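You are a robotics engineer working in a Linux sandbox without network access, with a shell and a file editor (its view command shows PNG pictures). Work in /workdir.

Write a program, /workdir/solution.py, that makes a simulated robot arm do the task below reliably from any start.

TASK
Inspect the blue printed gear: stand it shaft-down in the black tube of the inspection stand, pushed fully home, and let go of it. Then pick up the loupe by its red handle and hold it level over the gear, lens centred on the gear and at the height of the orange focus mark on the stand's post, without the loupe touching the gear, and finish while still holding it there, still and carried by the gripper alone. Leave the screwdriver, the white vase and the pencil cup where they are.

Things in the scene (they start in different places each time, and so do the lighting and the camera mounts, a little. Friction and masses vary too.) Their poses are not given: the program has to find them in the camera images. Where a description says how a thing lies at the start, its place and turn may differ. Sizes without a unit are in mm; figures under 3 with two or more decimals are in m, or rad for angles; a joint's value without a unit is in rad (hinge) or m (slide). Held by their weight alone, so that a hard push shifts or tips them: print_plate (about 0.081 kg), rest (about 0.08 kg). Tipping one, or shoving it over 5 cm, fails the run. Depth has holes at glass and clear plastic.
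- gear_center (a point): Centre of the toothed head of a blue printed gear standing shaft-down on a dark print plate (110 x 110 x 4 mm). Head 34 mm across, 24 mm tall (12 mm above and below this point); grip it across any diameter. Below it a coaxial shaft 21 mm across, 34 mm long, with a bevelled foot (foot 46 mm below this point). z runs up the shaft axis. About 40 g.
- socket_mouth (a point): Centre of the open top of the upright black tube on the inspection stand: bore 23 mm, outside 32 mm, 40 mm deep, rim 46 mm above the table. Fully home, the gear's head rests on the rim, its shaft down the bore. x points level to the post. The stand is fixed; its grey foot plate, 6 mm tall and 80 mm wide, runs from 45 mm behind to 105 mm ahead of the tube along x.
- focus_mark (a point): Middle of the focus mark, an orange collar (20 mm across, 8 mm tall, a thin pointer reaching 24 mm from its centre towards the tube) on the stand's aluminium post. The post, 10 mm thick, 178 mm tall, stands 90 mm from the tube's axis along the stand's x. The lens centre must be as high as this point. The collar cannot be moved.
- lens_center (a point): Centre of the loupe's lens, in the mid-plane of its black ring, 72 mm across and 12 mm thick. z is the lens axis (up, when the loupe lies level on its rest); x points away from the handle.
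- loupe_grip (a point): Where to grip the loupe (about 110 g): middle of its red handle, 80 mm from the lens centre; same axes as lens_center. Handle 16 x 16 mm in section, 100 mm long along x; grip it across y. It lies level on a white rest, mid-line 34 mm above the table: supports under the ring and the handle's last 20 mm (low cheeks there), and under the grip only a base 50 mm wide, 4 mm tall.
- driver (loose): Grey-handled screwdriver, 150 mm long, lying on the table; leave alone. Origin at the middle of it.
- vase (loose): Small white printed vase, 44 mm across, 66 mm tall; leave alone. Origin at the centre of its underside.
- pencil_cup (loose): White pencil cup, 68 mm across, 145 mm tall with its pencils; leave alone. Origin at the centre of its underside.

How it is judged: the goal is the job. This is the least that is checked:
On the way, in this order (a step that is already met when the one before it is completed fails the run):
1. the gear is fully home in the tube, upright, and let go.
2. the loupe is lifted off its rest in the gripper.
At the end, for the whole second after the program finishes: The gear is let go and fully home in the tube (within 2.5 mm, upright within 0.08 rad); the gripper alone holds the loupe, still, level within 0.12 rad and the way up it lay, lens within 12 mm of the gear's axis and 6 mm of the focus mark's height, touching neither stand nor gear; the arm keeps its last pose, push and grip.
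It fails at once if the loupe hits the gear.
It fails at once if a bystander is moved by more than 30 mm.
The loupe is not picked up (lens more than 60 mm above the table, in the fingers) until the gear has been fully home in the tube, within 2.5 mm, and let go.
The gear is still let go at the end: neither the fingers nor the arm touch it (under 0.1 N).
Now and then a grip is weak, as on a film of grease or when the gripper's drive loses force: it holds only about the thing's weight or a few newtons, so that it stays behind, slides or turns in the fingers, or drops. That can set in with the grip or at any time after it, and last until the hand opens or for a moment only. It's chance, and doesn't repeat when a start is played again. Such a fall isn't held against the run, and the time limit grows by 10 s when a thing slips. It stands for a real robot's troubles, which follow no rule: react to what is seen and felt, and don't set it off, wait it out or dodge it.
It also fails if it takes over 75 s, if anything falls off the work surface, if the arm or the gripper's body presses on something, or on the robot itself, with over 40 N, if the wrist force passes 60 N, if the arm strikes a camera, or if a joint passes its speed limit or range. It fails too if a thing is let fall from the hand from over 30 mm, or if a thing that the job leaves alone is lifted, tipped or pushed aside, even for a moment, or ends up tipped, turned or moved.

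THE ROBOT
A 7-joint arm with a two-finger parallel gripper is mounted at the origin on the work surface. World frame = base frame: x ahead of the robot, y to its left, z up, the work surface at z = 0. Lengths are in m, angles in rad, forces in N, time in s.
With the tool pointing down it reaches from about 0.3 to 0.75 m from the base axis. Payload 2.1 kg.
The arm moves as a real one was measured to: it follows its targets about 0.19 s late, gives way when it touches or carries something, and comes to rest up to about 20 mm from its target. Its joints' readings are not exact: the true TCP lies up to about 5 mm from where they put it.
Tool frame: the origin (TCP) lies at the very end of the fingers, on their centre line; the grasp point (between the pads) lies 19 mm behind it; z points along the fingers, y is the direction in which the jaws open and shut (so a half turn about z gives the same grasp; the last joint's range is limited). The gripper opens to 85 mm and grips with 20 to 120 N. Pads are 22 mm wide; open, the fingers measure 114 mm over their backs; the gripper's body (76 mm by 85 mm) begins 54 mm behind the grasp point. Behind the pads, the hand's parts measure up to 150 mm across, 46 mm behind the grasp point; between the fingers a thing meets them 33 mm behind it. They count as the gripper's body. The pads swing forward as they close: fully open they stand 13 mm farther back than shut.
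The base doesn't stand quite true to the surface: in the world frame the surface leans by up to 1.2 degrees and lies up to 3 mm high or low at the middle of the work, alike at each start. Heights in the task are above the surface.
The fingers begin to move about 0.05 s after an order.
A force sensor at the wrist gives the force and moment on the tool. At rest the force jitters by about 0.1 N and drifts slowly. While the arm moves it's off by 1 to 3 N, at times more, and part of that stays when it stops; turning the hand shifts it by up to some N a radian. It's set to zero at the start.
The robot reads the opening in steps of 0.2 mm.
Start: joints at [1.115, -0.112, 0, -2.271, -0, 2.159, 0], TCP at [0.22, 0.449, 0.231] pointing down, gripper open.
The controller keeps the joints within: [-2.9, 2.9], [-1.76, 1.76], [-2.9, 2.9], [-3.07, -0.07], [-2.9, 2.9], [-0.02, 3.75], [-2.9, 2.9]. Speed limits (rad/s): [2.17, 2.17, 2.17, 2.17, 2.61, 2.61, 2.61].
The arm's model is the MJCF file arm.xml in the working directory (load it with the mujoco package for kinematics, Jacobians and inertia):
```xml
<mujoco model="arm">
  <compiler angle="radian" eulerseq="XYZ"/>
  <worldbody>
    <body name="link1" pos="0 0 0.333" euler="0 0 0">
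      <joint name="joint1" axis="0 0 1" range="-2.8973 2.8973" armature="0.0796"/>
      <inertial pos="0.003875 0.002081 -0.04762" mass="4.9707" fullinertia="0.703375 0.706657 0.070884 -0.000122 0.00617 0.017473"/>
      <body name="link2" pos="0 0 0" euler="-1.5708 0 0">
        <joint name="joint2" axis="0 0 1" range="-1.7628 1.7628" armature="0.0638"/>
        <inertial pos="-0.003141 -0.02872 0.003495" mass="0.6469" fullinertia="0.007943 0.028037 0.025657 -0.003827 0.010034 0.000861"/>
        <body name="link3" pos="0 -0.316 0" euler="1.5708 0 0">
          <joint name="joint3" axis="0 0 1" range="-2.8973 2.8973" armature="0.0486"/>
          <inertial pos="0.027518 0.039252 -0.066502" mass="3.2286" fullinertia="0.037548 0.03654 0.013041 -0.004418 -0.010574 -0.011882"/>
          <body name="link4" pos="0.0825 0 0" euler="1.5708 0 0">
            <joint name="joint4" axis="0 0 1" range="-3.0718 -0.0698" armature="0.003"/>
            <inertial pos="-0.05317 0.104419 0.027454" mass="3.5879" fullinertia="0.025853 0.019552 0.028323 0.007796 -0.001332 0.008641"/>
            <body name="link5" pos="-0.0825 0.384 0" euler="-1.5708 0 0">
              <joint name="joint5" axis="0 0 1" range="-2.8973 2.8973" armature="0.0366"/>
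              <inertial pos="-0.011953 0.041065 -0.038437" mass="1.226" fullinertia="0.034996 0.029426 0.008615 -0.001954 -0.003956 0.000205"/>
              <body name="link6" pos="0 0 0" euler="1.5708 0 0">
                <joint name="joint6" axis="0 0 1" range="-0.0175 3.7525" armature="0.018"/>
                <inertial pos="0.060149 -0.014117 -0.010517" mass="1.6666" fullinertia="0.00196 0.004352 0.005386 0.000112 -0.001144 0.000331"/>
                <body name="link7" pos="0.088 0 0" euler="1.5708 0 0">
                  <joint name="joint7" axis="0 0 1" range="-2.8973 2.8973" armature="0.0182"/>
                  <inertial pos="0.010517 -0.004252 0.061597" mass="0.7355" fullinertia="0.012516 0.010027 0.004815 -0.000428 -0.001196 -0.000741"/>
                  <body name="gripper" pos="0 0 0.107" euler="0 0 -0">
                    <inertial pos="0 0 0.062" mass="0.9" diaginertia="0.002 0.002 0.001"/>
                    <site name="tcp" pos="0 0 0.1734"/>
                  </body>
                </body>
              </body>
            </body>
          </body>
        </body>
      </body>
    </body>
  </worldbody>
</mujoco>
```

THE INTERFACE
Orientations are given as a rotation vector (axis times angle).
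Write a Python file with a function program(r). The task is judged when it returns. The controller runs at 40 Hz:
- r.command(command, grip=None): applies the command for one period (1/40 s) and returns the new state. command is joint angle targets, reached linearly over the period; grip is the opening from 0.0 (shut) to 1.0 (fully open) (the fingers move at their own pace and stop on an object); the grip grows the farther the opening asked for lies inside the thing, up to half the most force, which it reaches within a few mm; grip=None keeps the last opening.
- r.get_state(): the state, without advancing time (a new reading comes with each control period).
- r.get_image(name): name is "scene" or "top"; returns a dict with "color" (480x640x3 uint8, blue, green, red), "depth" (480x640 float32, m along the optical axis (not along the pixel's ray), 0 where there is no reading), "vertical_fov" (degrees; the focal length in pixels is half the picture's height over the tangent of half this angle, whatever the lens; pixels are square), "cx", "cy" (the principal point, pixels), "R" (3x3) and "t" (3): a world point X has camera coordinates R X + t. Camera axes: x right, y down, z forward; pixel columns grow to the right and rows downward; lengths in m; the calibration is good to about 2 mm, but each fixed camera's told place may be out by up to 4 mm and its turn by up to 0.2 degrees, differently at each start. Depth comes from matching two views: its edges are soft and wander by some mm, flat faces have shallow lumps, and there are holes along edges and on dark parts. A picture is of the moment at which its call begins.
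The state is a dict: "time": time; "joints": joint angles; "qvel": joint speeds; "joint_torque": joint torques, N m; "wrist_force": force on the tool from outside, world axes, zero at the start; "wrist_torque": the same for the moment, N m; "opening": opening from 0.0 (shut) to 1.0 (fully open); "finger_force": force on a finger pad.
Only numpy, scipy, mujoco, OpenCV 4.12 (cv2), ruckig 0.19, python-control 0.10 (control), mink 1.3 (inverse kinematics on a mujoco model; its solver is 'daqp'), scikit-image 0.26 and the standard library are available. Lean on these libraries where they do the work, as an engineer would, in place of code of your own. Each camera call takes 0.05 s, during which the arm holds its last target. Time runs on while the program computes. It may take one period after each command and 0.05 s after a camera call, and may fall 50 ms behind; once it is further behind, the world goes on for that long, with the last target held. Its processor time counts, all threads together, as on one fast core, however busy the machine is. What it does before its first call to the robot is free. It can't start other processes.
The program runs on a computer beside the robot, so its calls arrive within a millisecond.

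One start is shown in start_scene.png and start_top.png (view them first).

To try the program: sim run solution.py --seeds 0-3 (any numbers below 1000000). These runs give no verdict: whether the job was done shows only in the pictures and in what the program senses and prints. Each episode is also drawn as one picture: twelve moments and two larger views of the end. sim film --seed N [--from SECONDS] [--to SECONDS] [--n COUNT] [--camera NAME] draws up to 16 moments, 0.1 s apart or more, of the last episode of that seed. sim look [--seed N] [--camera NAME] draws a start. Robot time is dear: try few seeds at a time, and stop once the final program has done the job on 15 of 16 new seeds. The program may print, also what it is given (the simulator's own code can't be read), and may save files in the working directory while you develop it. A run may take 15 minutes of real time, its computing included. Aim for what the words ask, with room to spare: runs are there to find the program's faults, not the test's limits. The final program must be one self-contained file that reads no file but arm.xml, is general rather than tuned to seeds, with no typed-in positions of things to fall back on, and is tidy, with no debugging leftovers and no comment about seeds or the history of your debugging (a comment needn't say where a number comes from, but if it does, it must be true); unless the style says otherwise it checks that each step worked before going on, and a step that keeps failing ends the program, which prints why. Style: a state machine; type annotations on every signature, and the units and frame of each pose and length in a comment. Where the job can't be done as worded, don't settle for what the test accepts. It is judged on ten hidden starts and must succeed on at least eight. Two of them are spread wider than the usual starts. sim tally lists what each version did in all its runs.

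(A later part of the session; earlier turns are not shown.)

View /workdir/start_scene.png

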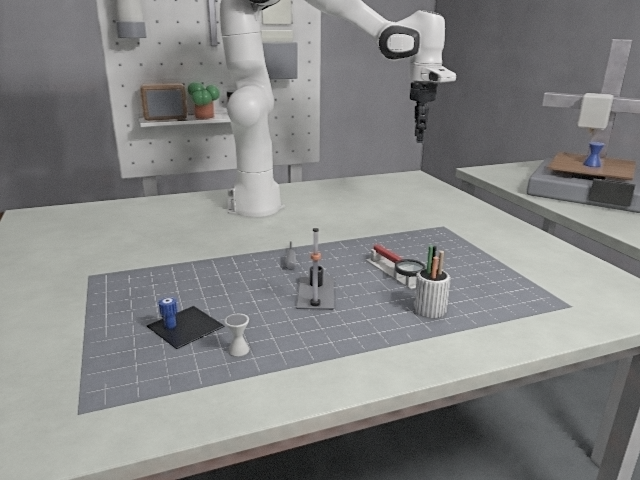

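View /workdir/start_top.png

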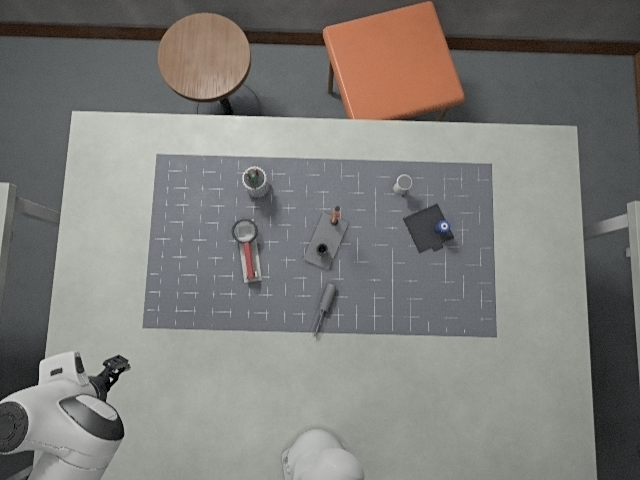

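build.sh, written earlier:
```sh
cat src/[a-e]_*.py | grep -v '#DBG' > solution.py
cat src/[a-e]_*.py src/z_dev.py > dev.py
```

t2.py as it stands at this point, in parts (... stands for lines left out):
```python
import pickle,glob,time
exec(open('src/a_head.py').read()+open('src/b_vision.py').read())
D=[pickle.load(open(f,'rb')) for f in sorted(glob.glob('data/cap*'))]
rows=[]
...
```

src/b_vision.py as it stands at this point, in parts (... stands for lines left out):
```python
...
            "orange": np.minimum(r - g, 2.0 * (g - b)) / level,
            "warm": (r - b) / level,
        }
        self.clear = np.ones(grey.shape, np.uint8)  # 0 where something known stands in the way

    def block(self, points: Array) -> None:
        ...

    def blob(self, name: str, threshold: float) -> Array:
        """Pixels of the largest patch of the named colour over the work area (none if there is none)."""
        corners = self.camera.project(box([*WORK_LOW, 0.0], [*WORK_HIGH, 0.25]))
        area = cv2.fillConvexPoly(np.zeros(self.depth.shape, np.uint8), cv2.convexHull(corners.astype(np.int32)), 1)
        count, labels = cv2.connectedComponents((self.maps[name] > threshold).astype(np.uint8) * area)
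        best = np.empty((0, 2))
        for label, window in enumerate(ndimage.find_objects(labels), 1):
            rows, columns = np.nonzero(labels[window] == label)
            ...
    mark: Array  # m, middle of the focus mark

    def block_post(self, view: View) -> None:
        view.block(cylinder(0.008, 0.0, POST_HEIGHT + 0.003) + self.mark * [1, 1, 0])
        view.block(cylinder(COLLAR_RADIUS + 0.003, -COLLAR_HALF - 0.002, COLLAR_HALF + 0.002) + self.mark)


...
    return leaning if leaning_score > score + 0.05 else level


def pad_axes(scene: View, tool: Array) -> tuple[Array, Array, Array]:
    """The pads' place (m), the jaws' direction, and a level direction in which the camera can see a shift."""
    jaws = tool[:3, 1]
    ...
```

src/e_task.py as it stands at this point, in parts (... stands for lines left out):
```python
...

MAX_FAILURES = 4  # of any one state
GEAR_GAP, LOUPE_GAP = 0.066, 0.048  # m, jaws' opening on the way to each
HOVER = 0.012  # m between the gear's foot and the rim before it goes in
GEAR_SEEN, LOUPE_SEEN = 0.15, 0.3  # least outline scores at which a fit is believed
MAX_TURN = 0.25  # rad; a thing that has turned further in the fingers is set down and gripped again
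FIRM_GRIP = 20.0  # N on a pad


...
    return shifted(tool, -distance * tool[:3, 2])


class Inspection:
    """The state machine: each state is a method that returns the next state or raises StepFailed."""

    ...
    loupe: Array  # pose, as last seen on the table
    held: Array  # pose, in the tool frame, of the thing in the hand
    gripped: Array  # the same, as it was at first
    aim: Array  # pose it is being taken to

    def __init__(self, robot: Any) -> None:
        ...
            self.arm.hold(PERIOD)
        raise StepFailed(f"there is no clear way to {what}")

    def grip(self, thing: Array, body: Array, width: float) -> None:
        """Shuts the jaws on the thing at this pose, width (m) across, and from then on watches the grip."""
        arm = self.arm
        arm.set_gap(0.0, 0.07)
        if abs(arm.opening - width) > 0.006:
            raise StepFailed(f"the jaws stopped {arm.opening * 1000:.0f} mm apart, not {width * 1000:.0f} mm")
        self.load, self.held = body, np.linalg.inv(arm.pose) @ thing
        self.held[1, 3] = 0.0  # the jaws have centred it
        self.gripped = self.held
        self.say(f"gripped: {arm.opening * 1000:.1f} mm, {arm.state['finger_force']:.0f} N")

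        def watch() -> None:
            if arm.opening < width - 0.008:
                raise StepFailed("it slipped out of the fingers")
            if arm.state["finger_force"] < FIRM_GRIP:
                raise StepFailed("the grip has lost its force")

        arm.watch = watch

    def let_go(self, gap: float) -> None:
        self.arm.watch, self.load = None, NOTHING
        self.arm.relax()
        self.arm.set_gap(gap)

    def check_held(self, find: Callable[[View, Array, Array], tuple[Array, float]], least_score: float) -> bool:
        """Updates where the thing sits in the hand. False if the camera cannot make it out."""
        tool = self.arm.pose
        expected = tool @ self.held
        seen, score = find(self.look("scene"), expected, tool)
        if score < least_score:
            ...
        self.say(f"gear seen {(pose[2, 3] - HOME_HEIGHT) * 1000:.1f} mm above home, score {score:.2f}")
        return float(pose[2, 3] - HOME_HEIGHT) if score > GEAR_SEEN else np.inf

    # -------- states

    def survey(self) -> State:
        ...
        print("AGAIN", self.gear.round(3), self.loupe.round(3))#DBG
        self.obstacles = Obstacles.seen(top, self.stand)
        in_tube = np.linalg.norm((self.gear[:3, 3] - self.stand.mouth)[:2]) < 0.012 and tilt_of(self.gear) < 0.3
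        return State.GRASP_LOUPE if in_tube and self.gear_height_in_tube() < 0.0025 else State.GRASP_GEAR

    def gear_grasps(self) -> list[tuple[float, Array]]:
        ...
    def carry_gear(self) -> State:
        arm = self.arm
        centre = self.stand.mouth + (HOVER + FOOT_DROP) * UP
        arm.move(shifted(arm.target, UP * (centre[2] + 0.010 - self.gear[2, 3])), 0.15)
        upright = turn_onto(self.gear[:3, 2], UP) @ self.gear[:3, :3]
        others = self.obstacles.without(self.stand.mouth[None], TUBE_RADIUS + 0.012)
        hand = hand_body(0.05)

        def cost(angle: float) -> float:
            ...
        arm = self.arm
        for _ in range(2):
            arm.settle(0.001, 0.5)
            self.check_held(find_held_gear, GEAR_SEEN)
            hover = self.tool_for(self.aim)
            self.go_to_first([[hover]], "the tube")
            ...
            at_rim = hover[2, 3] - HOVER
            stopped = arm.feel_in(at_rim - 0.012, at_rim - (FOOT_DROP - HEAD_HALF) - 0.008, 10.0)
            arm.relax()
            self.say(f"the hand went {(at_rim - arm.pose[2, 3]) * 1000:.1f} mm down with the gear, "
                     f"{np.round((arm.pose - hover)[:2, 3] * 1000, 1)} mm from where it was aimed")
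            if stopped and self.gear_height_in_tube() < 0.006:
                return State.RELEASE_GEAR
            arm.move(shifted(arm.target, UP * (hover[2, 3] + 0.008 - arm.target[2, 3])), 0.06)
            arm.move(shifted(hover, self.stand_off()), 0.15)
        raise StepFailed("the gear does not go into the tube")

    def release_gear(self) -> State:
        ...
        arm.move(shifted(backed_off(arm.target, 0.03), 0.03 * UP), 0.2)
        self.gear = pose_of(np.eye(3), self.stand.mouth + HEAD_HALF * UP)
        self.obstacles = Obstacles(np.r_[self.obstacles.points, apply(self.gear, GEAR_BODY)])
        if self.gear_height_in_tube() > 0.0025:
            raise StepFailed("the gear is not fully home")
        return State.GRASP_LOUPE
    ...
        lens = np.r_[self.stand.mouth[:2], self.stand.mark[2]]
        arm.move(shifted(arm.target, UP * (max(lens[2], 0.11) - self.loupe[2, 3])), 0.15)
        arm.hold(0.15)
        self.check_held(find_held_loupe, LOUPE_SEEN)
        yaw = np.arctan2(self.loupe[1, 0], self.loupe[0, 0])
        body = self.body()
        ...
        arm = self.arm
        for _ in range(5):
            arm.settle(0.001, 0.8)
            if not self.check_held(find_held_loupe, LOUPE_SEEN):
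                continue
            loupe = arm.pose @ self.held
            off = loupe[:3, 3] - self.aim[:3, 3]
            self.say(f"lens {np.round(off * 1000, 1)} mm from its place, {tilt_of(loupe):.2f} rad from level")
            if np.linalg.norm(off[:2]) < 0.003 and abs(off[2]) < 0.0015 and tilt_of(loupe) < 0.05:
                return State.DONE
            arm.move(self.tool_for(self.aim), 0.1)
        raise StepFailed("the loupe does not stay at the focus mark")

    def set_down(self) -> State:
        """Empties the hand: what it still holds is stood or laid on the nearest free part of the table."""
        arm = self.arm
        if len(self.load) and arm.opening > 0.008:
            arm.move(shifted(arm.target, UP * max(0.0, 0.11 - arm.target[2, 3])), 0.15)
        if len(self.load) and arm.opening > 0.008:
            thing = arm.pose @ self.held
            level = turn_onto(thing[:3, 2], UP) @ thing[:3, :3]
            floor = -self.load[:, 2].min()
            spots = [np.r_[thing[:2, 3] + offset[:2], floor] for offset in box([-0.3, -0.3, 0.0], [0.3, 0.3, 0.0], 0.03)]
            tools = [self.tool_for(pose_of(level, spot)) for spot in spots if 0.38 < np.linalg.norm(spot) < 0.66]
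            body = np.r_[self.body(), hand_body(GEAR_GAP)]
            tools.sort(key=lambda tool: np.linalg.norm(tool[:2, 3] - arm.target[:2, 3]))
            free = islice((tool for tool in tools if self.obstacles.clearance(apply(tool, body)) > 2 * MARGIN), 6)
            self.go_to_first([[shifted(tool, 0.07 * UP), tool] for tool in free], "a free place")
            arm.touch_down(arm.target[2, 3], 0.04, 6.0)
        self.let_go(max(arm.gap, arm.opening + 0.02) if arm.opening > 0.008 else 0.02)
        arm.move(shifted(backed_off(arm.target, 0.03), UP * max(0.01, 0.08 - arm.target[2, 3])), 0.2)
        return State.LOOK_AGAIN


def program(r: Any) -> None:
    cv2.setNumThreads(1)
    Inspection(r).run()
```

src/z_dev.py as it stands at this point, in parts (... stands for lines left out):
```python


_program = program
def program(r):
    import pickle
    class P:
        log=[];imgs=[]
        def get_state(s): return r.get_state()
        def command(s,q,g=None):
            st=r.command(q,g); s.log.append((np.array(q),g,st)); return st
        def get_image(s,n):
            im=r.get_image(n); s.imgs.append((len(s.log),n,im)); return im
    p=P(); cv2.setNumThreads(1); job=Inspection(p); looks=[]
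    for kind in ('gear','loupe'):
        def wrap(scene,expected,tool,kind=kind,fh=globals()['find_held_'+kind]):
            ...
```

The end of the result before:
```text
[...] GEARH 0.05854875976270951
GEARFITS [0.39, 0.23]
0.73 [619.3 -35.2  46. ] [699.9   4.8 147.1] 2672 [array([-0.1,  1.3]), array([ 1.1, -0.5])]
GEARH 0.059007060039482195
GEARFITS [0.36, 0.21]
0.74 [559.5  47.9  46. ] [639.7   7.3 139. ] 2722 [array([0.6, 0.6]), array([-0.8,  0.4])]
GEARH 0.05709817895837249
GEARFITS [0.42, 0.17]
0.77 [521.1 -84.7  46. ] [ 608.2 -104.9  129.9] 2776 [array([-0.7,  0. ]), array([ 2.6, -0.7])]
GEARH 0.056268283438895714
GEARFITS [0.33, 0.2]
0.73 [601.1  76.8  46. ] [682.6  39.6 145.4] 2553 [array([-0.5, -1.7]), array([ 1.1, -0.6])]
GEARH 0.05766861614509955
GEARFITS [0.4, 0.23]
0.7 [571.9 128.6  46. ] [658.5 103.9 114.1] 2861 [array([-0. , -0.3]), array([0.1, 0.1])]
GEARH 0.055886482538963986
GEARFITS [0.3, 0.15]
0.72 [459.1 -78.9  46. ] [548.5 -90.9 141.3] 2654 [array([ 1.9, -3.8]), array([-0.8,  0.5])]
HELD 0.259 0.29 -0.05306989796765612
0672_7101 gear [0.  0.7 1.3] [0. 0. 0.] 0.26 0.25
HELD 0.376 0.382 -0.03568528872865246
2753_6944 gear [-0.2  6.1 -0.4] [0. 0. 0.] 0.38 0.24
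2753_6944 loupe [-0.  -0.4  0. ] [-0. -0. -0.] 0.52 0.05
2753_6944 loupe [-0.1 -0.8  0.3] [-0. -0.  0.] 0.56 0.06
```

```bash
cd /workdir; sim run dev.py --seeds 0,2,3,4 2>&1 | grep -v -e GEARH -e FITS
```

```text
seed 0: ran (21.73 s, 1.13 s of it while the program computed)
  peaks (forces smoothed over 0.04 s; joint_speed as a share of its limit): {'wrist_N': 3.68, 'joint_speed': 0.35}
  printed:
      0.0 s  SURVEY
    STAND [0.5595 0.0479 0.046 ] [0.6397 0.0073 0.139 ] [0.4734 0.3083 0.05  ] [ 0.532  -0.1771  0.034 ]
      0.0 s  GRASP_GEAR
      5.0 s  gripped: 31.6 mm, 59 N
      5.0 s  CARRY_GEAR
      7.1 s  SEAT_GEAR
    HELD 0.27 0.275 -0.048702840229193634
      7.2 s  seen [ 0.   2.  -0.3] mm off, turned 0.00 rad, score 0.27
     12.8 s  the hand went 42.1 mm down with the gear, [-0.4  0.3] mm from where it was aimed
     12.8 s  gear seen -0.5 mm above home, score 0.20
     12.8 s  RELEASE_GEAR
     12.8 s  arm error [-0.  -1.7 -0. ]
     14.0 s  gear seen -0.5 mm above home, score 0.23
     14.0 s  GRASP_LOUPE
     17.4 s  gripped: 14.6 mm, 59 N
     17.4 s  CARRY_LOUPE
     18.6 s  seen [-0.1  1.1 -0.7] mm off, turned 0.01 rad, score 0.50
     20.0 s  FOCUS_LOUPE
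     20.3 s  seen [ 0.2 -1.8  0.4] mm off, turned 0.00 rad, score 0.46
     20.3 s  lens [-0.6 -1.9  0.5] mm from its place, 0.01 rad from level
     20.3 s  DONE: the gear is home and the loupe is held over it
    tag 0672_7101
seed 2: ran (23.34 s, 1.09 s of it while the program computed)
  peaks (forces smoothed over 0.04 s; joint_speed as a share of its limit): {'wrist_N': 5.94, 'joint_speed': 0.43}
  printed:
      0.0 s  SURVEY
    STAND [ 0.6236 -0.0468  0.046 ] [ 0.7064 -0.0813  0.1212] [ 0.5387 -0.311   0.05  ] [0.5605 0.2677 0.034 ]
      0.0 s  GRASP_GEAR
      6.3 s  gripped: 32.0 mm, 60 N
      6.3 s  CARRY_GEAR
      8.5 s  SEAT_GEAR
    HELD 0.322 0.334 -0.06578463995718653
      9.0 s  seen [0.8 0.8 0.9] mm off, turned 0.00 rad, score 0.32
     13.4 s  the hand went 33.8 mm down with the gear, [-0.8  0.1] mm from where it was aimed
     13.4 s  gear seen 0.9 mm above home, score 0.20
     13.4 s  RELEASE_GEAR
     13.4 s  arm error [-1.1 -1.2  0. ]
     14.6 s  gear seen 0.9 mm above home, score 0.38
     14.6 s  GRASP_LOUPE
     18.5 s  gripped: 14.9 mm, 58 N
     18.5 s  CARRY_LOUPE
     19.6 s  seen [ 0.  -0.  -0.1] mm off, turned 0.00 rad, score 0.51
     21.2 s  FOCUS_LOUPE
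     21.3 s  seen [-0.4  2.3 -0.4] mm off, turned 0.01 rad, score 0.37
     21.3 s  lens [-1.1  3.2 -0.7] mm from its place, 0.00 rad from level
     21.9 s  seen [ 0.  -0.2 -0.1] mm off, turned 0.01 rad, score 0.41
     21.9 s  lens [-0.7  0.2 -0.3] mm from its place, 0.00 rad from level
     21.9 s  DONE: the gear is home and the loupe is held over it
    tag 0620_7349
seed 3: ran (22.32 s, 1.1 s of it while the program computed)
  peaks (forces smoothed over 0.04 s; joint_speed as a share of its limit): {'wrist_N': 6.54, 'joint_speed': 0.4}
  printed:
      0.0 s  SURVEY
    STAND [0.5093 0.0345 0.046 ] [0.5989 0.0428 0.1338] [0.5747 0.3258 0.05  ] [ 0.5044 -0.3357  0.034 ]
      0.0 s  GRASP_GEAR
      4.9 s  gripped: 32.0 mm, 60 N
      4.9 s  CARRY_GEAR
      7.1 s  SEAT_GEAR
    HELD 0.378 0.387 -0.0954499421280556
      7.6 s  seen [-0.   1.1  0.7] mm off, turned 0.00 rad, score 0.38
     12.1 s  the hand went 34.6 mm down with the gear, [-0.6  0.4] mm from where it was aimed
     12.1 s  gear seen -0.4 mm above home, score 0.36
     12.1 s  RELEASE_GEAR
     12.1 s  arm error [ 0.  -0.7 -0. ]
     13.3 s  gear seen -0.2 mm above home, score 0.36
     13.3 s  GRASP_LOUPE
     17.1 s  gripped: 14.9 mm, 59 N
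     17.1 s  CARRY_LOUPE
     18.3 s  seen [-0.2  0.8 -0.3] mm off, turned 0.00 rad, score 0.52
     20.0 s  FOCUS_LOUPE
     20.8 s  seen [ 0.6 -2.8  0. ] mm off, turned 0.00 rad, score 0.55
     20.8 s  lens [-0.4 -3.   0.4] mm from its place, 0.00 rad from level
     20.8 s  DONE: the gear is home and the loupe is held over it
    tag 1923_5157
seed 4: stopped at 53.72 s: the program stopped with an error, or used up its computing time (53.72 s, 2.09 s of it while the program computed)
  peaks (forces smoothed over 0.04 s; joint_speed as a share of its limit): {'wrist_N': 7.01, 'joint_speed': 0.62}
  printed:
    Traceback (most recent call last):
      File "/workdir/dev.py", line 1174, in program
        pickle.dump(dict(log=p.log,imgs=p.imgs,looks=looks,table=job.arm.table,cams={k:(c.extrinsic,c.focal,c.centre) for k,c in job.cameras.items()},mouth=job.stand.mouth,mark=job.stand.mark),open(f'data/run_{tag}.pkl','wb'))
        ~~~~~~~~~~~^^^^^^^^^^^^^^^^^^^^^^^^^^^^^^^^^^^^^^^^^^^^^^^^^^^^^^^^^^^^^^^^^^^^^^^^^^^^^^^^^^^^^^^^^^^^^^^^^^^^^^^^^^^^^^^^^^^^^^^^^^^^^^^^^^^^^^^^^^^^^^^^^^^^^^^^^^^^^^^^^^^^^^^^^^^^^^^^^^^^^^^^^^^^^^^^^^^^^^^^^^^^^^^
    OSError: [Errno 27] File too large
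      0.0 s  SURVEY
    STAND [0.6011 0.0768 0.046 ] [0.6826 0.0396 0.1454] [ 0.5886 -0.333   0.05  ] [0.5075 0.1687 0.034 ]
      0.0 s  GRASP_GEAR
      6.3 s  gripped: 31.9 mm, 60 N
      6.3 s  CARRY_GEAR
      8.8 s  SEAT_GEAR
    HELD 0.197 0.204 -0.07659778802216657
      9.2 s  seen [ 0.   0.9 -0.3] mm off, turned 0.00 rad, score 0.20
     13.3 s  the hand went 34.8 mm down with the gear, [0.2 0.8] mm from where it was aimed
     13.3 s  gear seen -2.7 mm above home, score 0.15
    HELD 0.224 0.228 -0.05983491828848066
     15.4 s  seen [-0.  -0.2  0. ] mm off, turned 0.00 rad, score 0.22
     19.9 s  the hand went 34.8 mm down with the gear, [-0.2  0.7] mm from where it was aimed
     19.9 s  gear seen -1.4 mm above home, score 0.15
     21.8 s  SEAT_GEAR failed: the gear does not go into the tube
     22.1 s  SET_DOWN
     26.5 s  LOOK_AGAIN
    AGAIN [[ 1.     0.     0.     0.585]
     [ 0.     1.     0.    -0.048]
     [ 0.     0.     1.     0.05 ]
     [ 0.     0.     0.     1.   ]] [[ 0.999 -0.034  0.     0.508]
     [ 0.034  0.999  0.     0.169]
     [ 0.     0.     1.     0.034]
     [ 0.     0.     0.     1.   ]]
     28.1 s  GRASP_GEAR
     32.6 s  gripped: 31.4 mm, 59 N
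     32.6 s  CARRY_GEAR
     34.3 s  SEAT_GEAR
    HELD 0.213 0.222 -0.07635536685117354
     34.6 s  seen [ 0.1  1.5 -5.5] mm off, turned 0.00 rad, score 0.21
     39.6 s  the hand went 35.6 mm down with the gear, [-0.5  0.9] mm from where it was aimed
     39.6 s  gear seen -1.4 mm above home, score 0.15
    HELD 0.21 0.212 -0.044763296778619205
     41.6 s  seen [-0.  -0.3  0.2] mm off, turned 0.00 rad, score 0.21
     45.9 s  the hand went 35.3 mm down with the gear, [-0.7  1. ] mm from where it was aimed
     45.9 s  gear seen -1.3 mm above home, score 0.16
     45.9 s  RELEASE_GEAR
     45.9 s  arm error [-0.  -0.3  0. ]
     47.1 s  gear seen -0.4 mm above home, score 0.21
     47.1 s  GRASP_LOUPE
     50.5 s  gripped: 14.7 mm, 58 N
     50.5 s  CARRY_LOUPE
     51.7 s  seen [ 0.1 -1.4 -0.5] mm off, turned 0.01 rad, score 0.51
     52.8 s  FOCUS_LOUPE
     53.6 s  seen [-0.   0.8  0.1] mm off, turned 0.01 rad, score 0.45
     53.6 s  lens [ 0.5  0.8 -0.9] mm from its place, 0.00 rad from level
     53.6 s  DONE: the gear is home and the loupe is held over it
    tag 1624_7406
seed 0 drawn, picture: /workdir/pics/film_15_0.png
seed 2 drawn, picture: /workdir/pics/film_15_2.png
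seed 3 drawn, picture: /workdir/pics/film_15_3.png
seed 4 drawn, picture: /workdir/pics/film_15_4.png
4 run
```

```bash
cd /workdir; python3 show.py 0672_7101 0620_7349; sim film --seed 4 --from 9 --to 34 --n 12
```

View /workdir/a.png

View /workdir/b.png

View /workdir/pics/film_15_4.png

```text
picture: /workdir/pics/part_0_4.png
```

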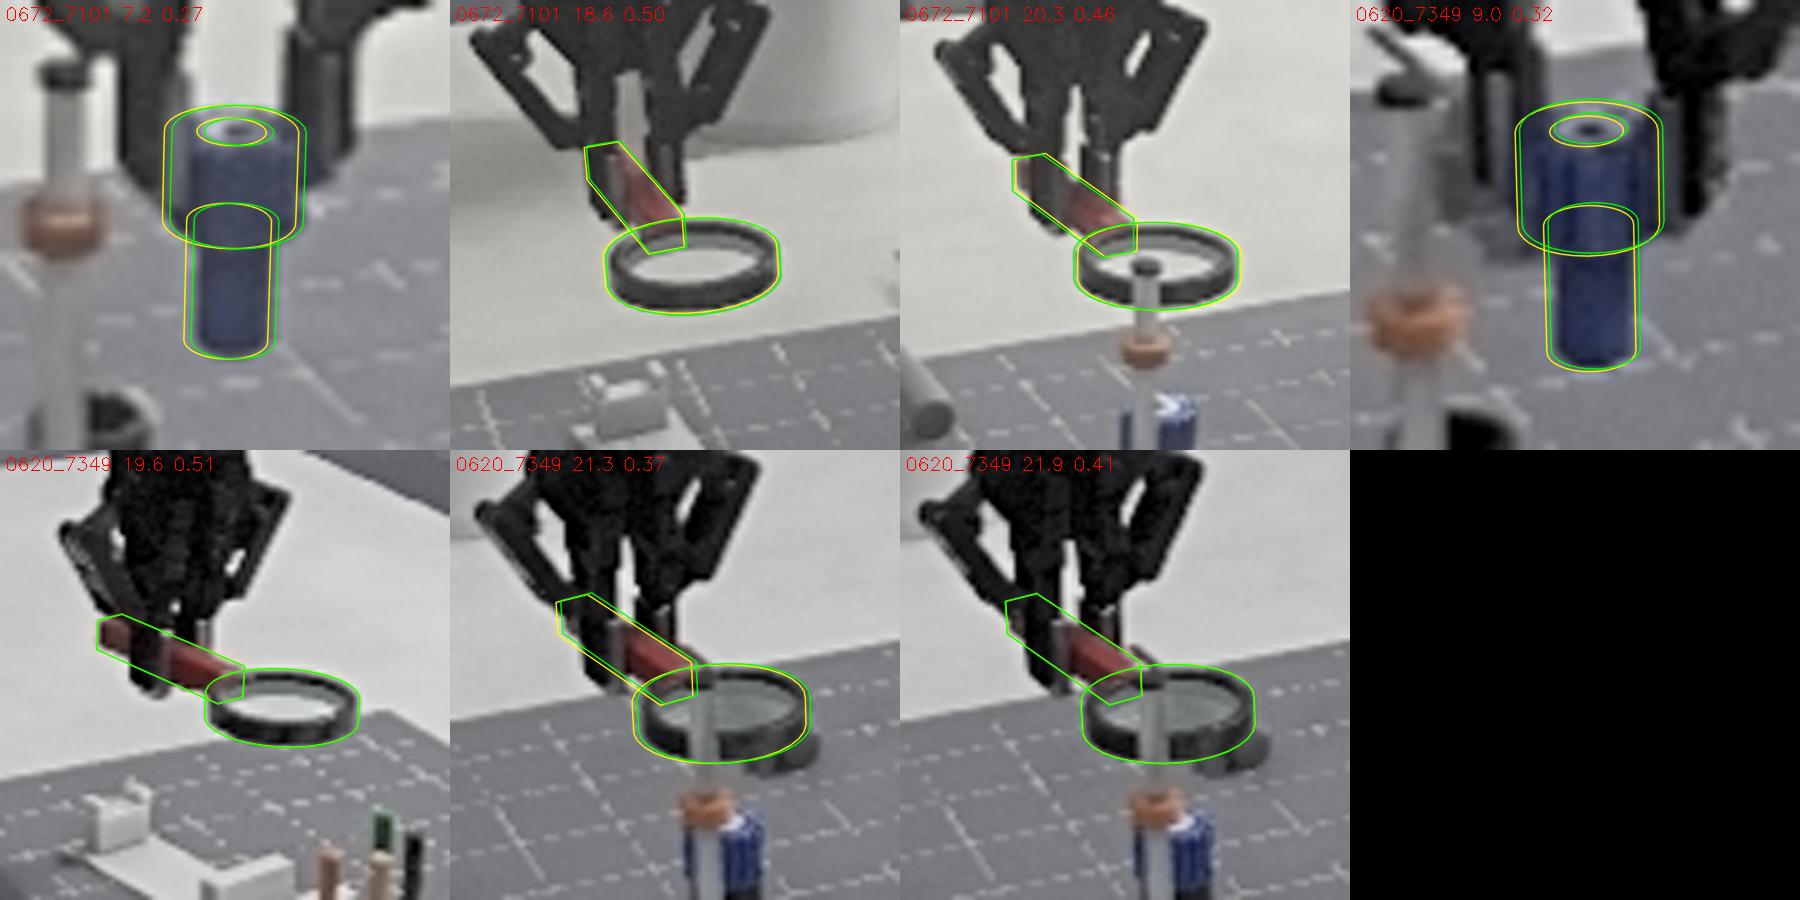

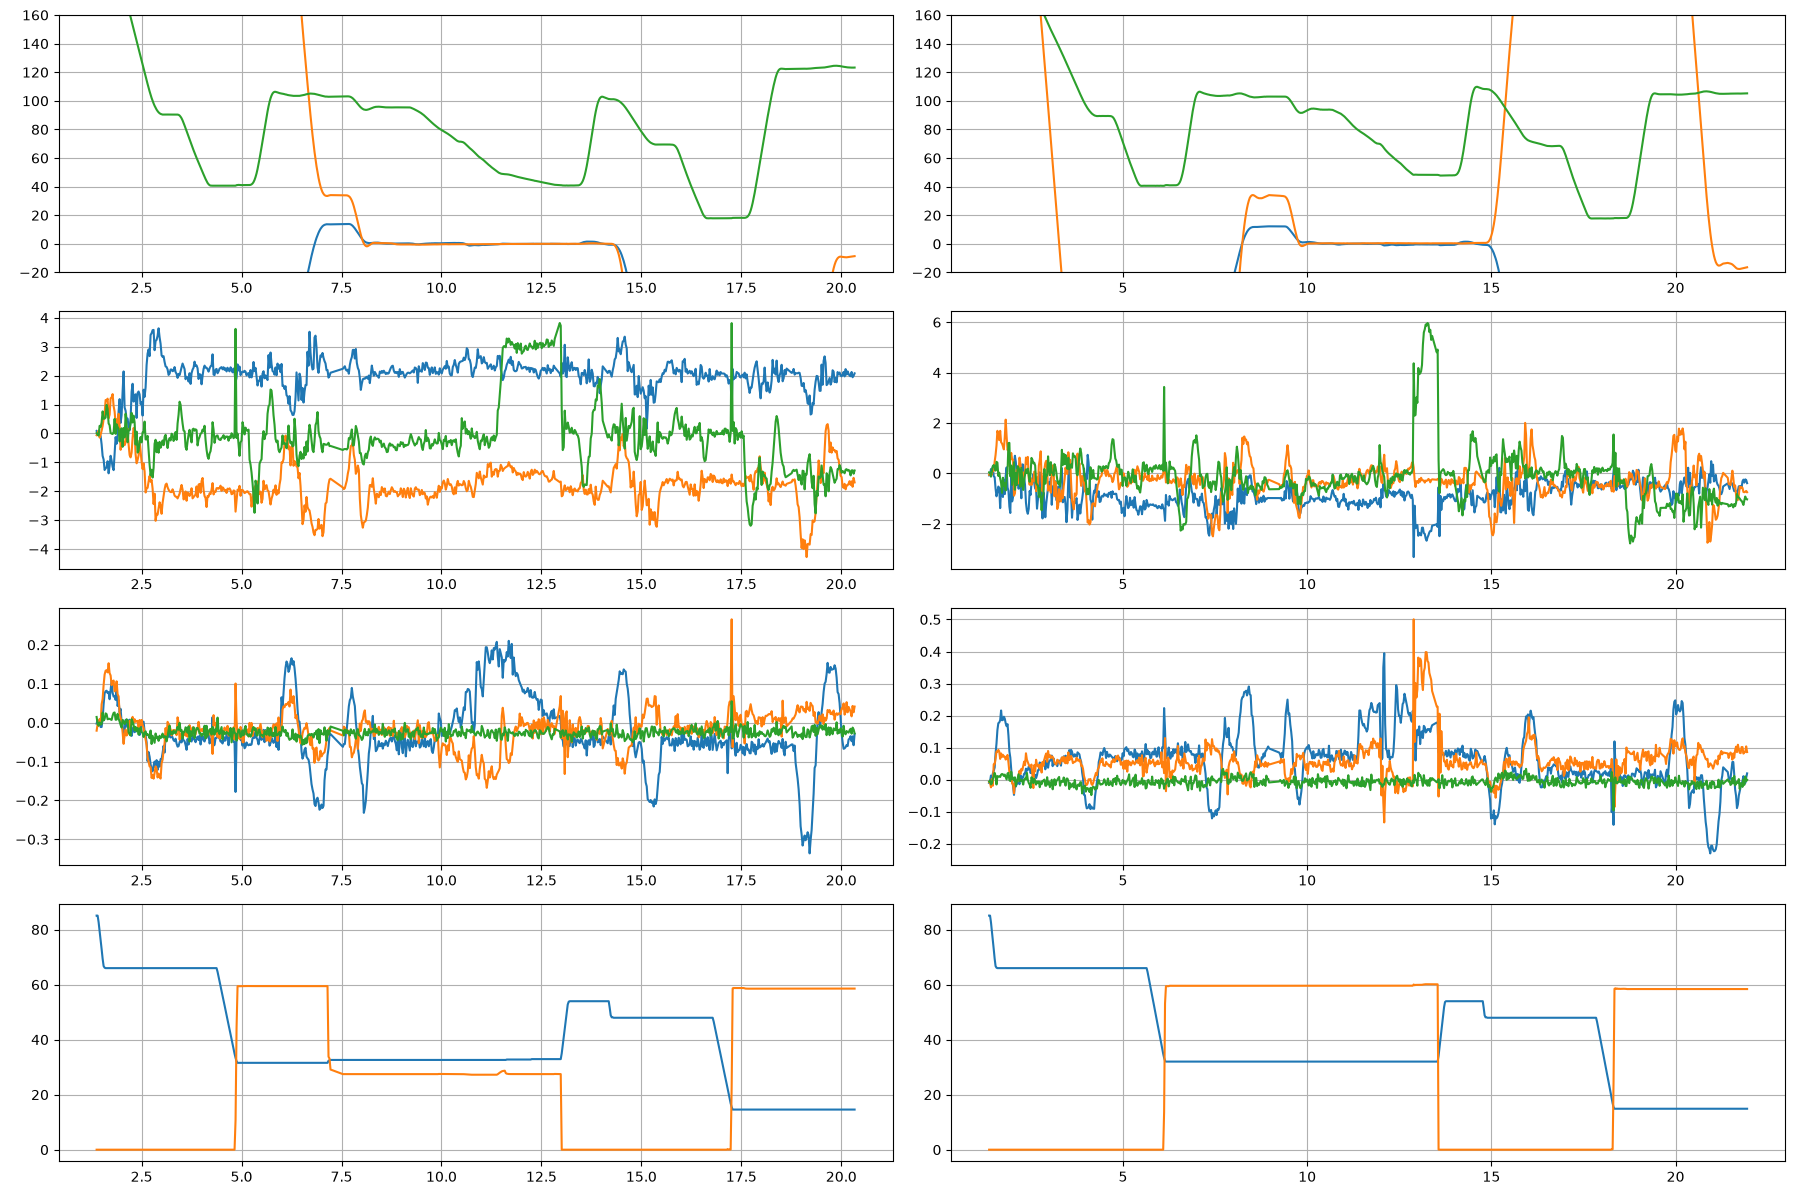

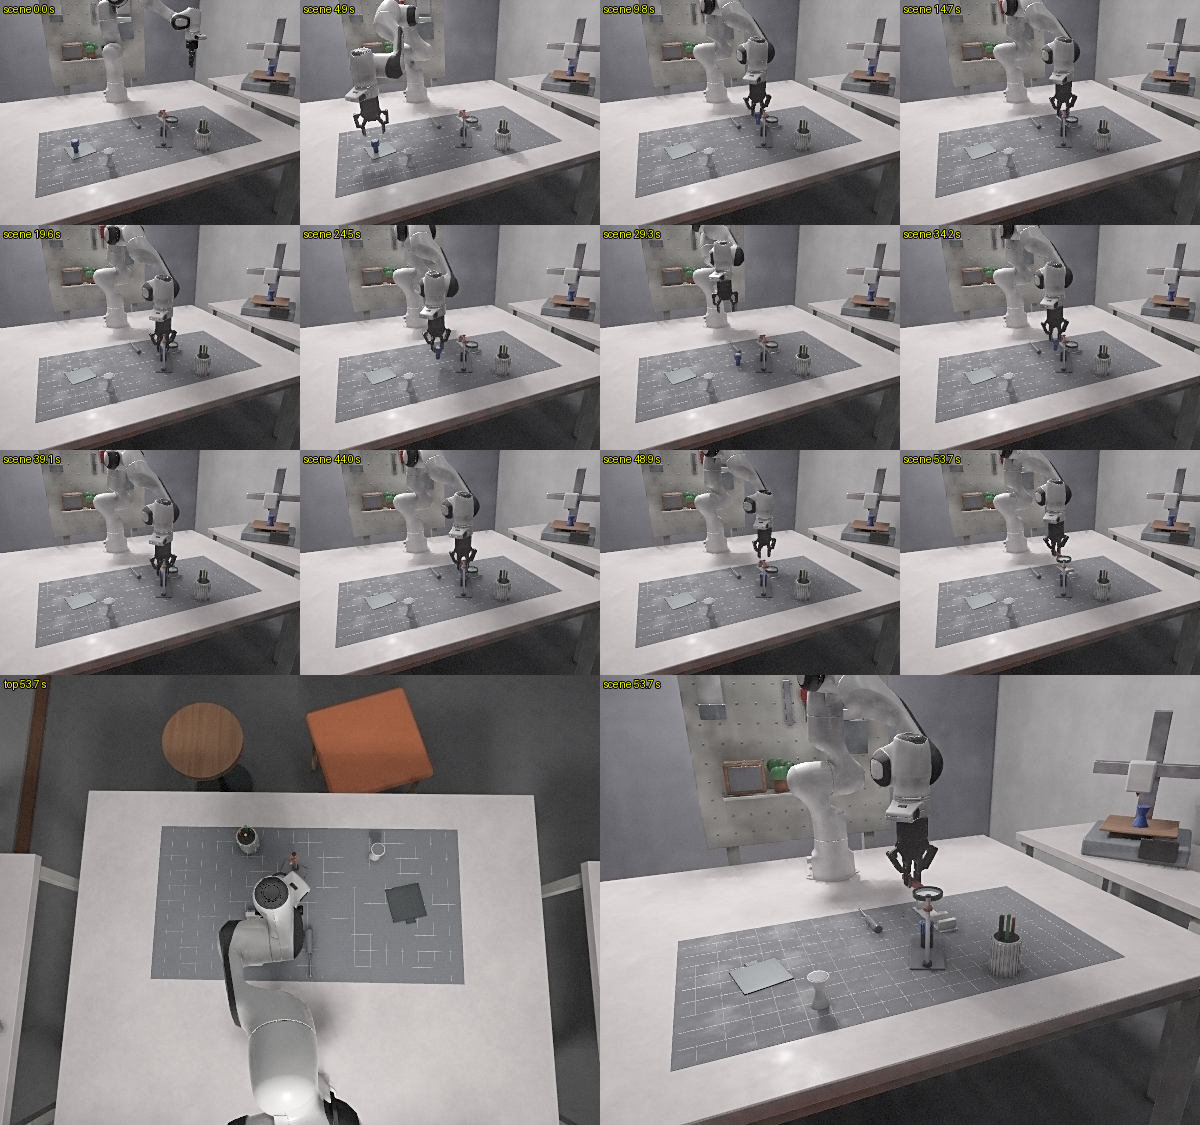

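```bash
cd /workdir; python3 - <<'E'
def sub(s,a,b):
    assert a in s,a
    return s.replace(a,b)
s=open('src/b_vision.py').read()
s=sub(s,"def pad_axes",'''def gear_rise(scene: View, stand: Stand) -> float:
    """How far (m) the gear's head is seen above its seat; infinite if the gear is not in the tube at all."""
    home = pose_of(np.eye(3), stand.mouth + HEAD_HALF * UP)
    guesses = [shifted(home, UP * rise) for rise in np.arange(0.0, 0.04, 0.003)]
    head = refine((scene,), (HEAD, HEAD_DOT), best_guesses((scene,), (HEAD, HEAD_DOT), guesses, 1)[0], (UP,))[0]
    around = scene.region(apply(home, cylinder(0.05, -0.03, 0.05)))
    on_axis = scene.region(apply(head, cylinder(HEAD_RADIUS + 0.005, HOME_HEIGHT - head[2, 3] - 0.017, 0.017)))
    blue = scene.maps["blue"] - np.median(scene.maps["blue"][around])
    peak = np.percentile(blue[on_axis], 97)
    gear = around & (blue > peak / 2)
    print("RISE", round(peak, 2), np.mean(on_axis[gear]).round(2))#DBG
    return float(head[2, 3] - HOME_HEIGHT) if peak > 0.04 and np.mean(on_axis[gear]) > 0.85 else np.inf


def pad_axes''')
a=s.index("        self.clear = np");b=s.index("    def cloud")
s=s[:a]+'''        self.clear = np.ones(grey.shape, bool)  # false where something known stands in the way

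    def region(self, points: Array) -> Array:
        """Mask of the pixels covered by a convex body, given by its points (m)."""
        hull = cv2.convexHull(np.rint(self.camera.project(points)).astype(np.int32))
        return cv2.fillConvexPoly(np.zeros(self.depth.shape, np.uint8), hull, 1) > 0

'''+s[b:]
a=s.index("        corners = self.camera");b=s.index("        best = np.empty")
s=s[:a]+'''        area = self.region(box([*WORK_LOW, 0.0], [*WORK_HIGH, 0.1]))
        labels, _ = ndimage.label((self.maps[name] > threshold) & area, np.ones((3, 3)))
'''+s[b:]
s=sub(s,"view.block(cylinder(0.008, 0.0, POST_HEIGHT + 0.003) + self.mark * [1, 1, 0])","view.clear &= ~view.region(cylinder(0.008, 0.0, POST_HEIGHT + 0.003) + self.mark * [1, 1, 0])")
s=sub(s,"view.block(cylinder(COLLAR_RADIUS + 0.003,","view.clear &= ~view.region(cylinder(COLLAR_RADIUS + 0.003,")
open('src/b_vision.py','w').write(s)

s=open('src/e_task.py').read()
s=sub(s,"GEAR_SEEN, LOUPE_SEEN = 0.15, 0.3","GEAR_SEEN, LOUPE_SEEN = 0.13, 0.25")
s=sub(s,"FIRM_GRIP = 20.0  # N on a pad","FIRM_GRIP = 45.0  # N on a pad; a sound grip has about 60\nSEATED = 0.003  # m; the gear counts as home if it is seen no higher above its seat")
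s=sub(s,"    aim: Array","    picked_at: Array  # tool pose at which it was gripped\n    aim: Array")
a=s.index("    def grip(self");b=s.index("    def let_go")
s=s[:a]+'''    def grip(self, thing: Array, body: Array, width: float) -> None:
        """Shuts the jaws on the thing at this pose, width (m) across, again if the grip feels weak."""
        arm = self.arm
        for _ in range(3):
            arm.set_gap(0.0, 0.07)
            self.say(f"the jaws stopped {arm.opening * 1000:.1f} mm apart, with {arm.state['finger_force']:.0f} N")
            if abs(arm.opening - width) > 0.006:
                raise StepFailed("the jaws did not stop at the thing's width")
            if arm.state["finger_force"] > FIRM_GRIP:
                self.load, self.picked_at = body, arm.pose
                self.held = np.linalg.inv(self.picked_at) @ thing
                self.held[1, 3] = 0.0  # the jaws have centred it
                self.gripped = self.held
                arm.watch = self.watch_firm
                return
            arm.set_gap(width + 0.025)
        raise StepFailed("the grip stays weak")

    def watch_holding(self) -> None:
        if self.arm.opening < EMPTY:
            raise StepFailed("it slipped out of the fingers")

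    def watch_firm(self) -> None:
        self.watch_holding()
        if self.arm.state["finger_force"] < FIRM_GRIP:
            raise StepFailed("the grip has lost its force")

'''+s[b:]
s=sub(s,"HOVER = 0.012","EMPTY = 0.008  # m; jaws closer than this hold nothing\nHOVER = 0.012")
a=s.index("    def check_held");b=s.index("    # -------- states")
s=s[:a]+'''    def see_held(self) -> bool:
        """Updates where the thing sits in the hand. False if the camera cannot make it out."""
        find, least_score = (find_held_gear, GEAR_SEEN) if self.load is GEAR_BODY else (find_held_loupe, LOUPE_SEEN)
        tool = self.arm.pose
        expected = tool @ self.held
        seen, score = find(self.look("scene"), expected, tool)
        print("SCORE", round(score, 2))#DBG
        if score < least_score:
            self.say("it cannot be made out in the hand")
            return False
        self.held = np.linalg.inv(tool) @ seen
        self.say(f"it is seen {in_mm((seen - expected)[:3, 3])} from where expected, turned by {self.turned():.2f} rad")
        return True

    def turned(self) -> float:
        """By how much (rad) the thing has turned in the fingers since it was gripped."""
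        return float(np.linalg.norm(turn_between(self.gripped, self.held)))

    def check_held(self) -> bool:
        seen = self.see_held()
        if self.turned() > MAX_TURN:
            raise StepFailed("it has turned in the fingers")
        return seen

    def gear_is_home(self, tolerance: float = SEATED) -> bool:
        rise = gear_rise(self.look("scene"), self.stand)
        self.say(f"the gear is seen {in_mm(rise)} above its seat" if rise < np.inf else "the gear is not in the tube")
        return rise < tolerance

'''+s[b:]
s=sub(s,"class Inspection:",'''def in_mm(length: Array | float) -> str:
    return f"{np.round(length * 1000, 1)} mm"


class Inspection:''')
s=sub(s,"self.gear_height_in_tube() < 0.0025 else","self.gear_is_home() else")
s=sub(s,"self.gear_height_in_tube() < 0.006","self.gear_is_home(0.012)")
s=sub(s,"self.gear_height_in_tube() > 0.0025","not self.gear_is_home()")
s=sub(s,"self.check_held(find_held_gear, GEAR_SEEN)","self.check_held()")
s=s.replace("self.check_held(find_held_loupe, LOUPE_SEEN)","self.check_held()")
s=sub(s,'''self.gear[2, 3])), 0.15)
''','''self.gear[2, 3])), 0.15)
        # From here the tube is as near as any other place to put it, so a weakening grip changes nothing.
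        arm.watch = self.watch_holding
''')
s=sub(s,'''{(at_rim - arm.pose[2, 3]) * 1000:.1f} mm down with the gear, "
                     f"{np.round((arm.pose - hover)[:2, 3] * 1000, 1)} mm from''','''{in_mm(at_rim - arm.pose[2, 3])} down with the gear, "
                     f"{in_mm((arm.pose - hover)[:2, 3])} from''')
s=sub(s,'''            arm.move(shifted(hover, self.stand_off()), 0.15)
''','''            self.watch_firm()
            arm.move(shifted(hover, self.stand_off()), 0.15)
''')
s=sub(s,'''f"lens {np.round(off * 1000, 1)} mm from''','''f"the lens is {in_mm(off)} from''')
a=s.index("    def set_down");b=s.index("def program")
s=s[:a]+'''    def set_down(self) -> State:
        """Empties the hand: what it still holds goes back where it was, or on a free part of the table."""
        arm = self.arm
        arm.watch = self.watch_holding
        try:
            if len(self.load):
                self.lower_load()
        except StepFailed:
            arm.watch = None
            if arm.opening > EMPTY:
                raise
            arm.brake()
        self.let_go(max(arm.gap, arm.opening + 0.02))
        arm.move(shifted(backed_off(arm.target, 0.03), UP * max(0.01, 0.08 - arm.target[2, 3])), 0.2)
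        return State.LOOK_AGAIN

    def lower_load(self) -> None:
        arm = self.arm
        lifted = (arm.target - self.picked_at)[:3, 3]
        if np.linalg.norm(lifted[:2]) < 0.005 and lifted[2] < (0.08 if self.load is GEAR_BODY else 0.045):
            arm.touch_down(lifted[2], 0.05, 4.0)
            return
        if np.linalg.norm((arm.target[:3, 3] - self.stand.mouth)[:2]) < 0.15:
            arm.move(shifted(arm.target, UP * max(0.0, (0.11 if self.load is GEAR_BODY else 0.18) - arm.target[2, 3])))
        self.see_held()
        thing = arm.pose @ self.held
        level = turn_onto(thing[:3, 2], UP) @ thing[:3, :3]
        spots = box([-0.3, -0.3, 0.0], [0.3, 0.3, 0.0], 0.03) + np.r_[thing[:2, 3], -self.load[:, 2].min()]
        tools = [self.tool_for(pose_of(level, spot)) for spot in spots if 0.40 < np.linalg.norm(spot) < 0.66]
        tools.sort(key=lambda tool: np.linalg.norm(tool[:2, 3] - arm.target[:2, 3]))
        body = np.r_[self.body(), hand_body(GEAR_GAP)]
        free = islice((tool for tool in tools if self.obstacles.clearance(apply(tool, body)) > 2 * MARGIN), 6)
        self.go_to_first([[shifted(tool, 0.06 * UP), tool] for tool in free], "a free place")
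        arm.touch_down(arm.target[2, 3], 0.04, 6.0)


'''+s[b:]
open('src/e_task.py','w').write(s)

s=open('src/z_dev.py').read()
s=sub(s,"im=r.get_image(n); s.imgs.append((len(s.log),n,im)); return im","im=r.get_image(n); s.imgs.append((len(s.log),n,im)); return im\n        def mod(s,g): return g")
s=sub(s,"st=r.command(q,g)","g=s.mod(g); st=r.command(q,g)")
s=sub(s,"        pickle.dump(","        p.imgs=[(a,n,dict(im,depth=im['depth'].astype('f2') if n=='top' or i<8 else None)) for i,(a,n,im) in enumerate(p.imgs)][:48]\n        pickle.dump(")
open('src/z_dev.py','w').write(s)
s=open('show.py').read()
s=s.replace(";return d\n","\n    for a,n,im in d['imgs']: im['depth']=np.zeros((480,640),'f4') if im['depth'] is None else im['depth'].astype('f4')\n    return d\n")
open('show.py','w').write(s)
E
cat >> build.sh <<'E'
for f in faults/*.py; do cat dev.py $f > dev_$(basename $f); done
E
mkdir -p faults
cat > faults/tip.py <<'E'
def FAULT(p,job):
    orig=job.carry_gear
    def once():
        job.carry_gear2=orig; a=job.arm
        ang=(job.gear[0,3]*1e4)%6.283; print('tip dir',ang)
        a.watch=None
        a.move(shifted(a.target,.004*UP),.1)
        jaws=a.target[:3,1]*(1 if ang>3.14 else -1)
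        rot=turn(UP*((ang%3.14)-1.57)*.8); T=pose_of(rot@a.target[:3,:3],a.target[:3,3]); jaws=rot@jaws
        a.move(T);a.move(pivoted(a.target,a.target[:3,3],jaws*.4),.1);a.hold(.3)
        job.let_go(.07);a.hold(.5);a.move(shifted(a.target,.06*UP));raise StepFailed('injected tip-over')
    n=[0]
    def f():
        n[0]+=1
        return once() if n[0]==1 else orig()
    job.carry_gear=f
E
cat > faults/weak.py <<'E'
def FAULT(p,job):
    st={'t':None,'done':False}
    def mod(g):
        a=job.arm
        if job.load is LOUPE_BODY and not st['done']:
            if st['t'] is None: st['t']=a.time
            if a.time-st['t']>1.7: return 0.01585/.085
        elif st['t'] is not None: st['done']=True
        return g
    p.mod=mod
E
sh build.sh; sim run dev_tip.py --seeds 4,5 2>&1 | grep -v -e GEARH;  sim run dev_weak.py --seeds 6 2>&1 | grep -v -e GEARH
```

```text
seed 4: ran (38.57 s, 1.89 s of it while the program computed)
  peaks (forces smoothed over 0.04 s; joint_speed as a share of its limit): {'wrist_N': 5.41, 'joint_speed': 0.59}
  printed:
      0.0 s  SURVEY
    GEARFITS [0.33, 0.2]
    LOUPEFITS 0.57 [0.58, 0.37, 0.58]
    STAND [0.6011 0.0768 0.046 ] [0.6826 0.0396 0.1454] [ 0.5886 -0.333   0.05  ] [0.5075 0.1687 0.034 ]
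      0.0 s  GRASP_GEAR
      6.3 s  the jaws stopped 31.9 mm apart, with 60 N
      6.3 s  CARRY_GEAR
    tip dir 5.174600166071777
     10.6 s  CARRY_GEAR failed: injected tip-over
     10.9 s  SET_DOWN
     11.8 s  LOOK_AGAIN
    GEARFITS [0.41, 0.41, 0.22, 0.23]
    LOUPEFITS 0.54 [0.55, 0.41, 0.54]
    AGAIN [[ 0.319 -0.132 -0.938  0.546]
     [-0.316  0.919 -0.237 -0.341]
     [ 0.893  0.373  0.251  0.024]
     [ 0.     0.     0.     1.   ]] [[ 0.999 -0.034  0.     0.508]
     [ 0.034  0.999  0.     0.169]
     [ 0.     0.     1.     0.034]
     [ 0.     0.     0.     1.   ]]
     13.7 s  GRASP_GEAR
     19.8 s  the jaws stopped 31.3 mm apart, with 59 N
     19.8 s  CARRY_GEAR
     23.4 s  SEAT_GEAR
    HELD 0.243 0.267 -0.11169987139734092
    SCORE 0.24
     23.7 s  it is seen [-6.2 -3.1 -3.3] mm from where expected, turned by 0.00 rad
     28.9 s  the hand went 33.6 mm down with the gear, [-0.7 -0.4] mm from where it was aimed
    RISE 0.16 1.0
     28.9 s  the gear is seen -0.9 mm above its seat
     28.9 s  RELEASE_GEAR
     28.9 s  arm error [ 5.5  2.8 -0. ]
    RISE 0.15 1.0
     30.1 s  the gear is seen 0.2 mm above its seat
     30.1 s  GRASP_LOUPE
     34.0 s  the jaws stopped 14.7 mm apart, with 59 N
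     34.0 s  CARRY_LOUPE
    SCORE 0.51
     35.2 s  it is seen [-0.   1.  -0.5] mm from where expected, turned by 0.01 rad
     36.3 s  FOCUS_LOUPE
    SCORE 0.44
     37.1 s  it is seen [-0.   0.7  0. ] mm from where expected, turned by 0.01 rad
     37.1 s  the lens is [ 0.4  0.7 -1. ] mm from its place, 0.00 rad from level
     37.1 s  DONE: the gear is home and the loupe is held over it
    tag 1624_7406
seed 5: ran (37.26 s, 1.76 s of it while the program computed)
  peaks (forces smoothed over 0.04 s; joint_speed as a share of its limit): {'wrist_N': 17.23, 'joint_speed': 0.86}
  printed:
      0.0 s  SURVEY
    GEARFITS [0.42, 0.17]
    LOUPEFITS 0.55 [0.57, 0.57, 0.57]
    STAND [ 0.5211 -0.0847  0.046 ] [ 0.6082 -0.1049  0.1299] [ 0.5831 -0.3751  0.05  ] [0.5944 0.2612 0.034 ]
      0.0 s  GRASP_GEAR
      6.6 s  the jaws stopped 31.9 mm apart, with 59 N
      6.6 s  CARRY_GEAR
    tip dir 0.2940281658706283
      9.4 s  CARRY_GEAR failed: the arm bumped into something
      9.6 s  SET_DOWN
    HELD 0.193 0.199 0.036126873022137435
    SCORE 0.19
      9.6 s  it is seen [-1.6 -1.2 -0.9] mm from where expected, turned by 0.00 rad
     13.7 s  LOOK_AGAIN
    GEARFITS [0.37, 0.41, 0.33, 0.18]
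    LOUPEFITS 0.55 [0.57, 0.57, 0.4]
    AGAIN [[ 1.     0.     0.     0.55 ]
     [ 0.     1.     0.    -0.338]
     [ 0.     0.     1.     0.05 ]
     [ 0.     0.     0.     1.   ]] [[ 0.971 -0.24   0.     0.594]
     [ 0.24   0.971  0.     0.261]
     [ 0.     0.     1.     0.034]
     [ 0.     0.     0.     1.   ]]
     15.5 s  GRASP_GEAR
     20.2 s  the jaws stopped 31.9 mm apart, with 59 N
     20.2 s  CARRY_GEAR
     22.2 s  SEAT_GEAR
    HELD 0.411 0.415 -0.06679807106197
    SCORE 0.41
     22.5 s  it is seen [ 0.2  0.8 -0.5] mm from where expected, turned by 0.00 rad
     27.0 s  the hand went 35.2 mm down with the gear, [ 0.3 -0.4] mm from where it was aimed
    RISE 0.22 1.0
     27.0 s  the gear is seen -0.9 mm above its seat
     27.0 s  RELEASE_GEAR
     27.0 s  arm error [-0.3 -1.1  0. ]
    RISE 0.22 1.0
     28.2 s  the gear is seen -0.5 mm above its seat
     28.2 s  GRASP_LOUPE
     31.8 s  the jaws stopped 14.7 mm apart, with 58 N
     31.8 s  CARRY_LOUPE
    SCORE 0.5
     33.0 s  it is seen [ 0.9 -3.8 -0.1] mm from where expected, turned by 0.00 rad
     34.6 s  FOCUS_LOUPE
    SCORE 0.49
     35.0 s  it is seen [-0.9  3.7  0.4] mm from where expected, turned by 0.00 rad
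     35.0 s  the lens is [-1.6  3.6  0.6] mm from its place, 0.00 rad from level
    SCORE 0.5
     35.8 s  it is seen [-0.   0.1 -0.2] mm from where expected, turned by 0.00 rad
     35.8 s  the lens is [-0.7  0.3  0.6] mm from its place, 0.00 rad from level
     35.8 s  DONE: the gear is home and the loupe is held over it
    tag 1371_6102
seed 4 drawn, picture: /workdir/pics/film_17_4.png
seed 5 drawn, picture: /workdir/pics/film_17_5.png
2 run
seed 6: ran (33.44 s, 1.42 s of it while the program computed)
  peaks (forces smoothed over 0.04 s; joint_speed as a share of its limit): {'wrist_N': 6.46, 'joint_speed': 0.6}
  printed:
      0.0 s  SURVEY
    GEARFITS [0.3, 0.15]
    LOUPEFITS 0.5 [0.54, 0.54, 0.36]
    STAND [ 0.4591 -0.0789  0.046 ] [ 0.5485 -0.0909  0.1413] [0.6318 0.3032 0.05  ] [ 0.5137 -0.3775  0.034 ]
      0.0 s  GRASP_GEAR
      5.0 s  the jaws stopped 32.0 mm apart, with 60 N
      5.0 s  CARRY_GEAR
      7.7 s  SEAT_GEAR
    HELD 0.334 0.343 -0.07160875399783584
    SCORE 0.33
      8.2 s  it is seen [-0.2  2.   0.4] mm from where expected, turned by 0.00 rad
     15.3 s  the hand went 35.6 mm down with the gear, [-4.1 -0.1] mm from where it was aimed
    RISE 0.18 1.0
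     15.3 s  the gear is seen -1.8 mm above its seat
     15.3 s  RELEASE_GEAR
     15.3 s  arm error [ 0.2 -1.5 -0. ]
    RISE 0.21 1.0
     16.6 s  the gear is seen -1.8 mm above its seat
     16.6 s  GRASP_LOUPE
     20.1 s  the jaws stopped 14.7 mm apart, with 60 N
     20.1 s  CARRY_LOUPE
     20.2 s  CARRY_LOUPE failed: the grip has lost its force
     20.5 s  SET_DOWN
     22.0 s  LOOK_AGAIN
    GEARFITS [0.18, 0.2, 0.26, 0.14]
    LOUPEFITS 0.52 [0.55, 0.55, 0.36]
    AGAIN [[ 1.     0.     0.     0.457]
     [ 0.     1.     0.    -0.08 ]
     [ 0.     0.     1.     0.058]
     [ 0.     0.     0.     1.   ]] [[ 0.98  -0.201  0.     0.514]
     [ 0.201  0.98   0.    -0.378]
     [ 0.     0.     1.     0.034]
     [ 0.     0.     0.     1.   ]]
    RISE 0.21 1.0
     23.8 s  the gear is seen -1.8 mm above its seat
     23.8 s  GRASP_LOUPE
     28.5 s  the jaws stopped 14.7 mm apart, with 59 N
     28.5 s  CARRY_LOUPE
    SCORE 0.52
     29.7 s  it is seen [-0.1  0.4 -0.9] mm from where expected, turned by 0.01 rad
     31.2 s  FOCUS_LOUPE
    SCORE 0.41
     32.0 s  it is seen [ 0.5 -2.5  0.4] mm from where expected, turned by 0.01 rad
     32.0 s  the lens is [-0.2 -2.5  1.1] mm from its place, 0.01 rad from level
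     32.0 s  DONE: the gear is home and the loupe is held over it
    tag 0486_7452
seed 6 drawn, picture: /workdir/pics/film_18_6.png
1 run
```

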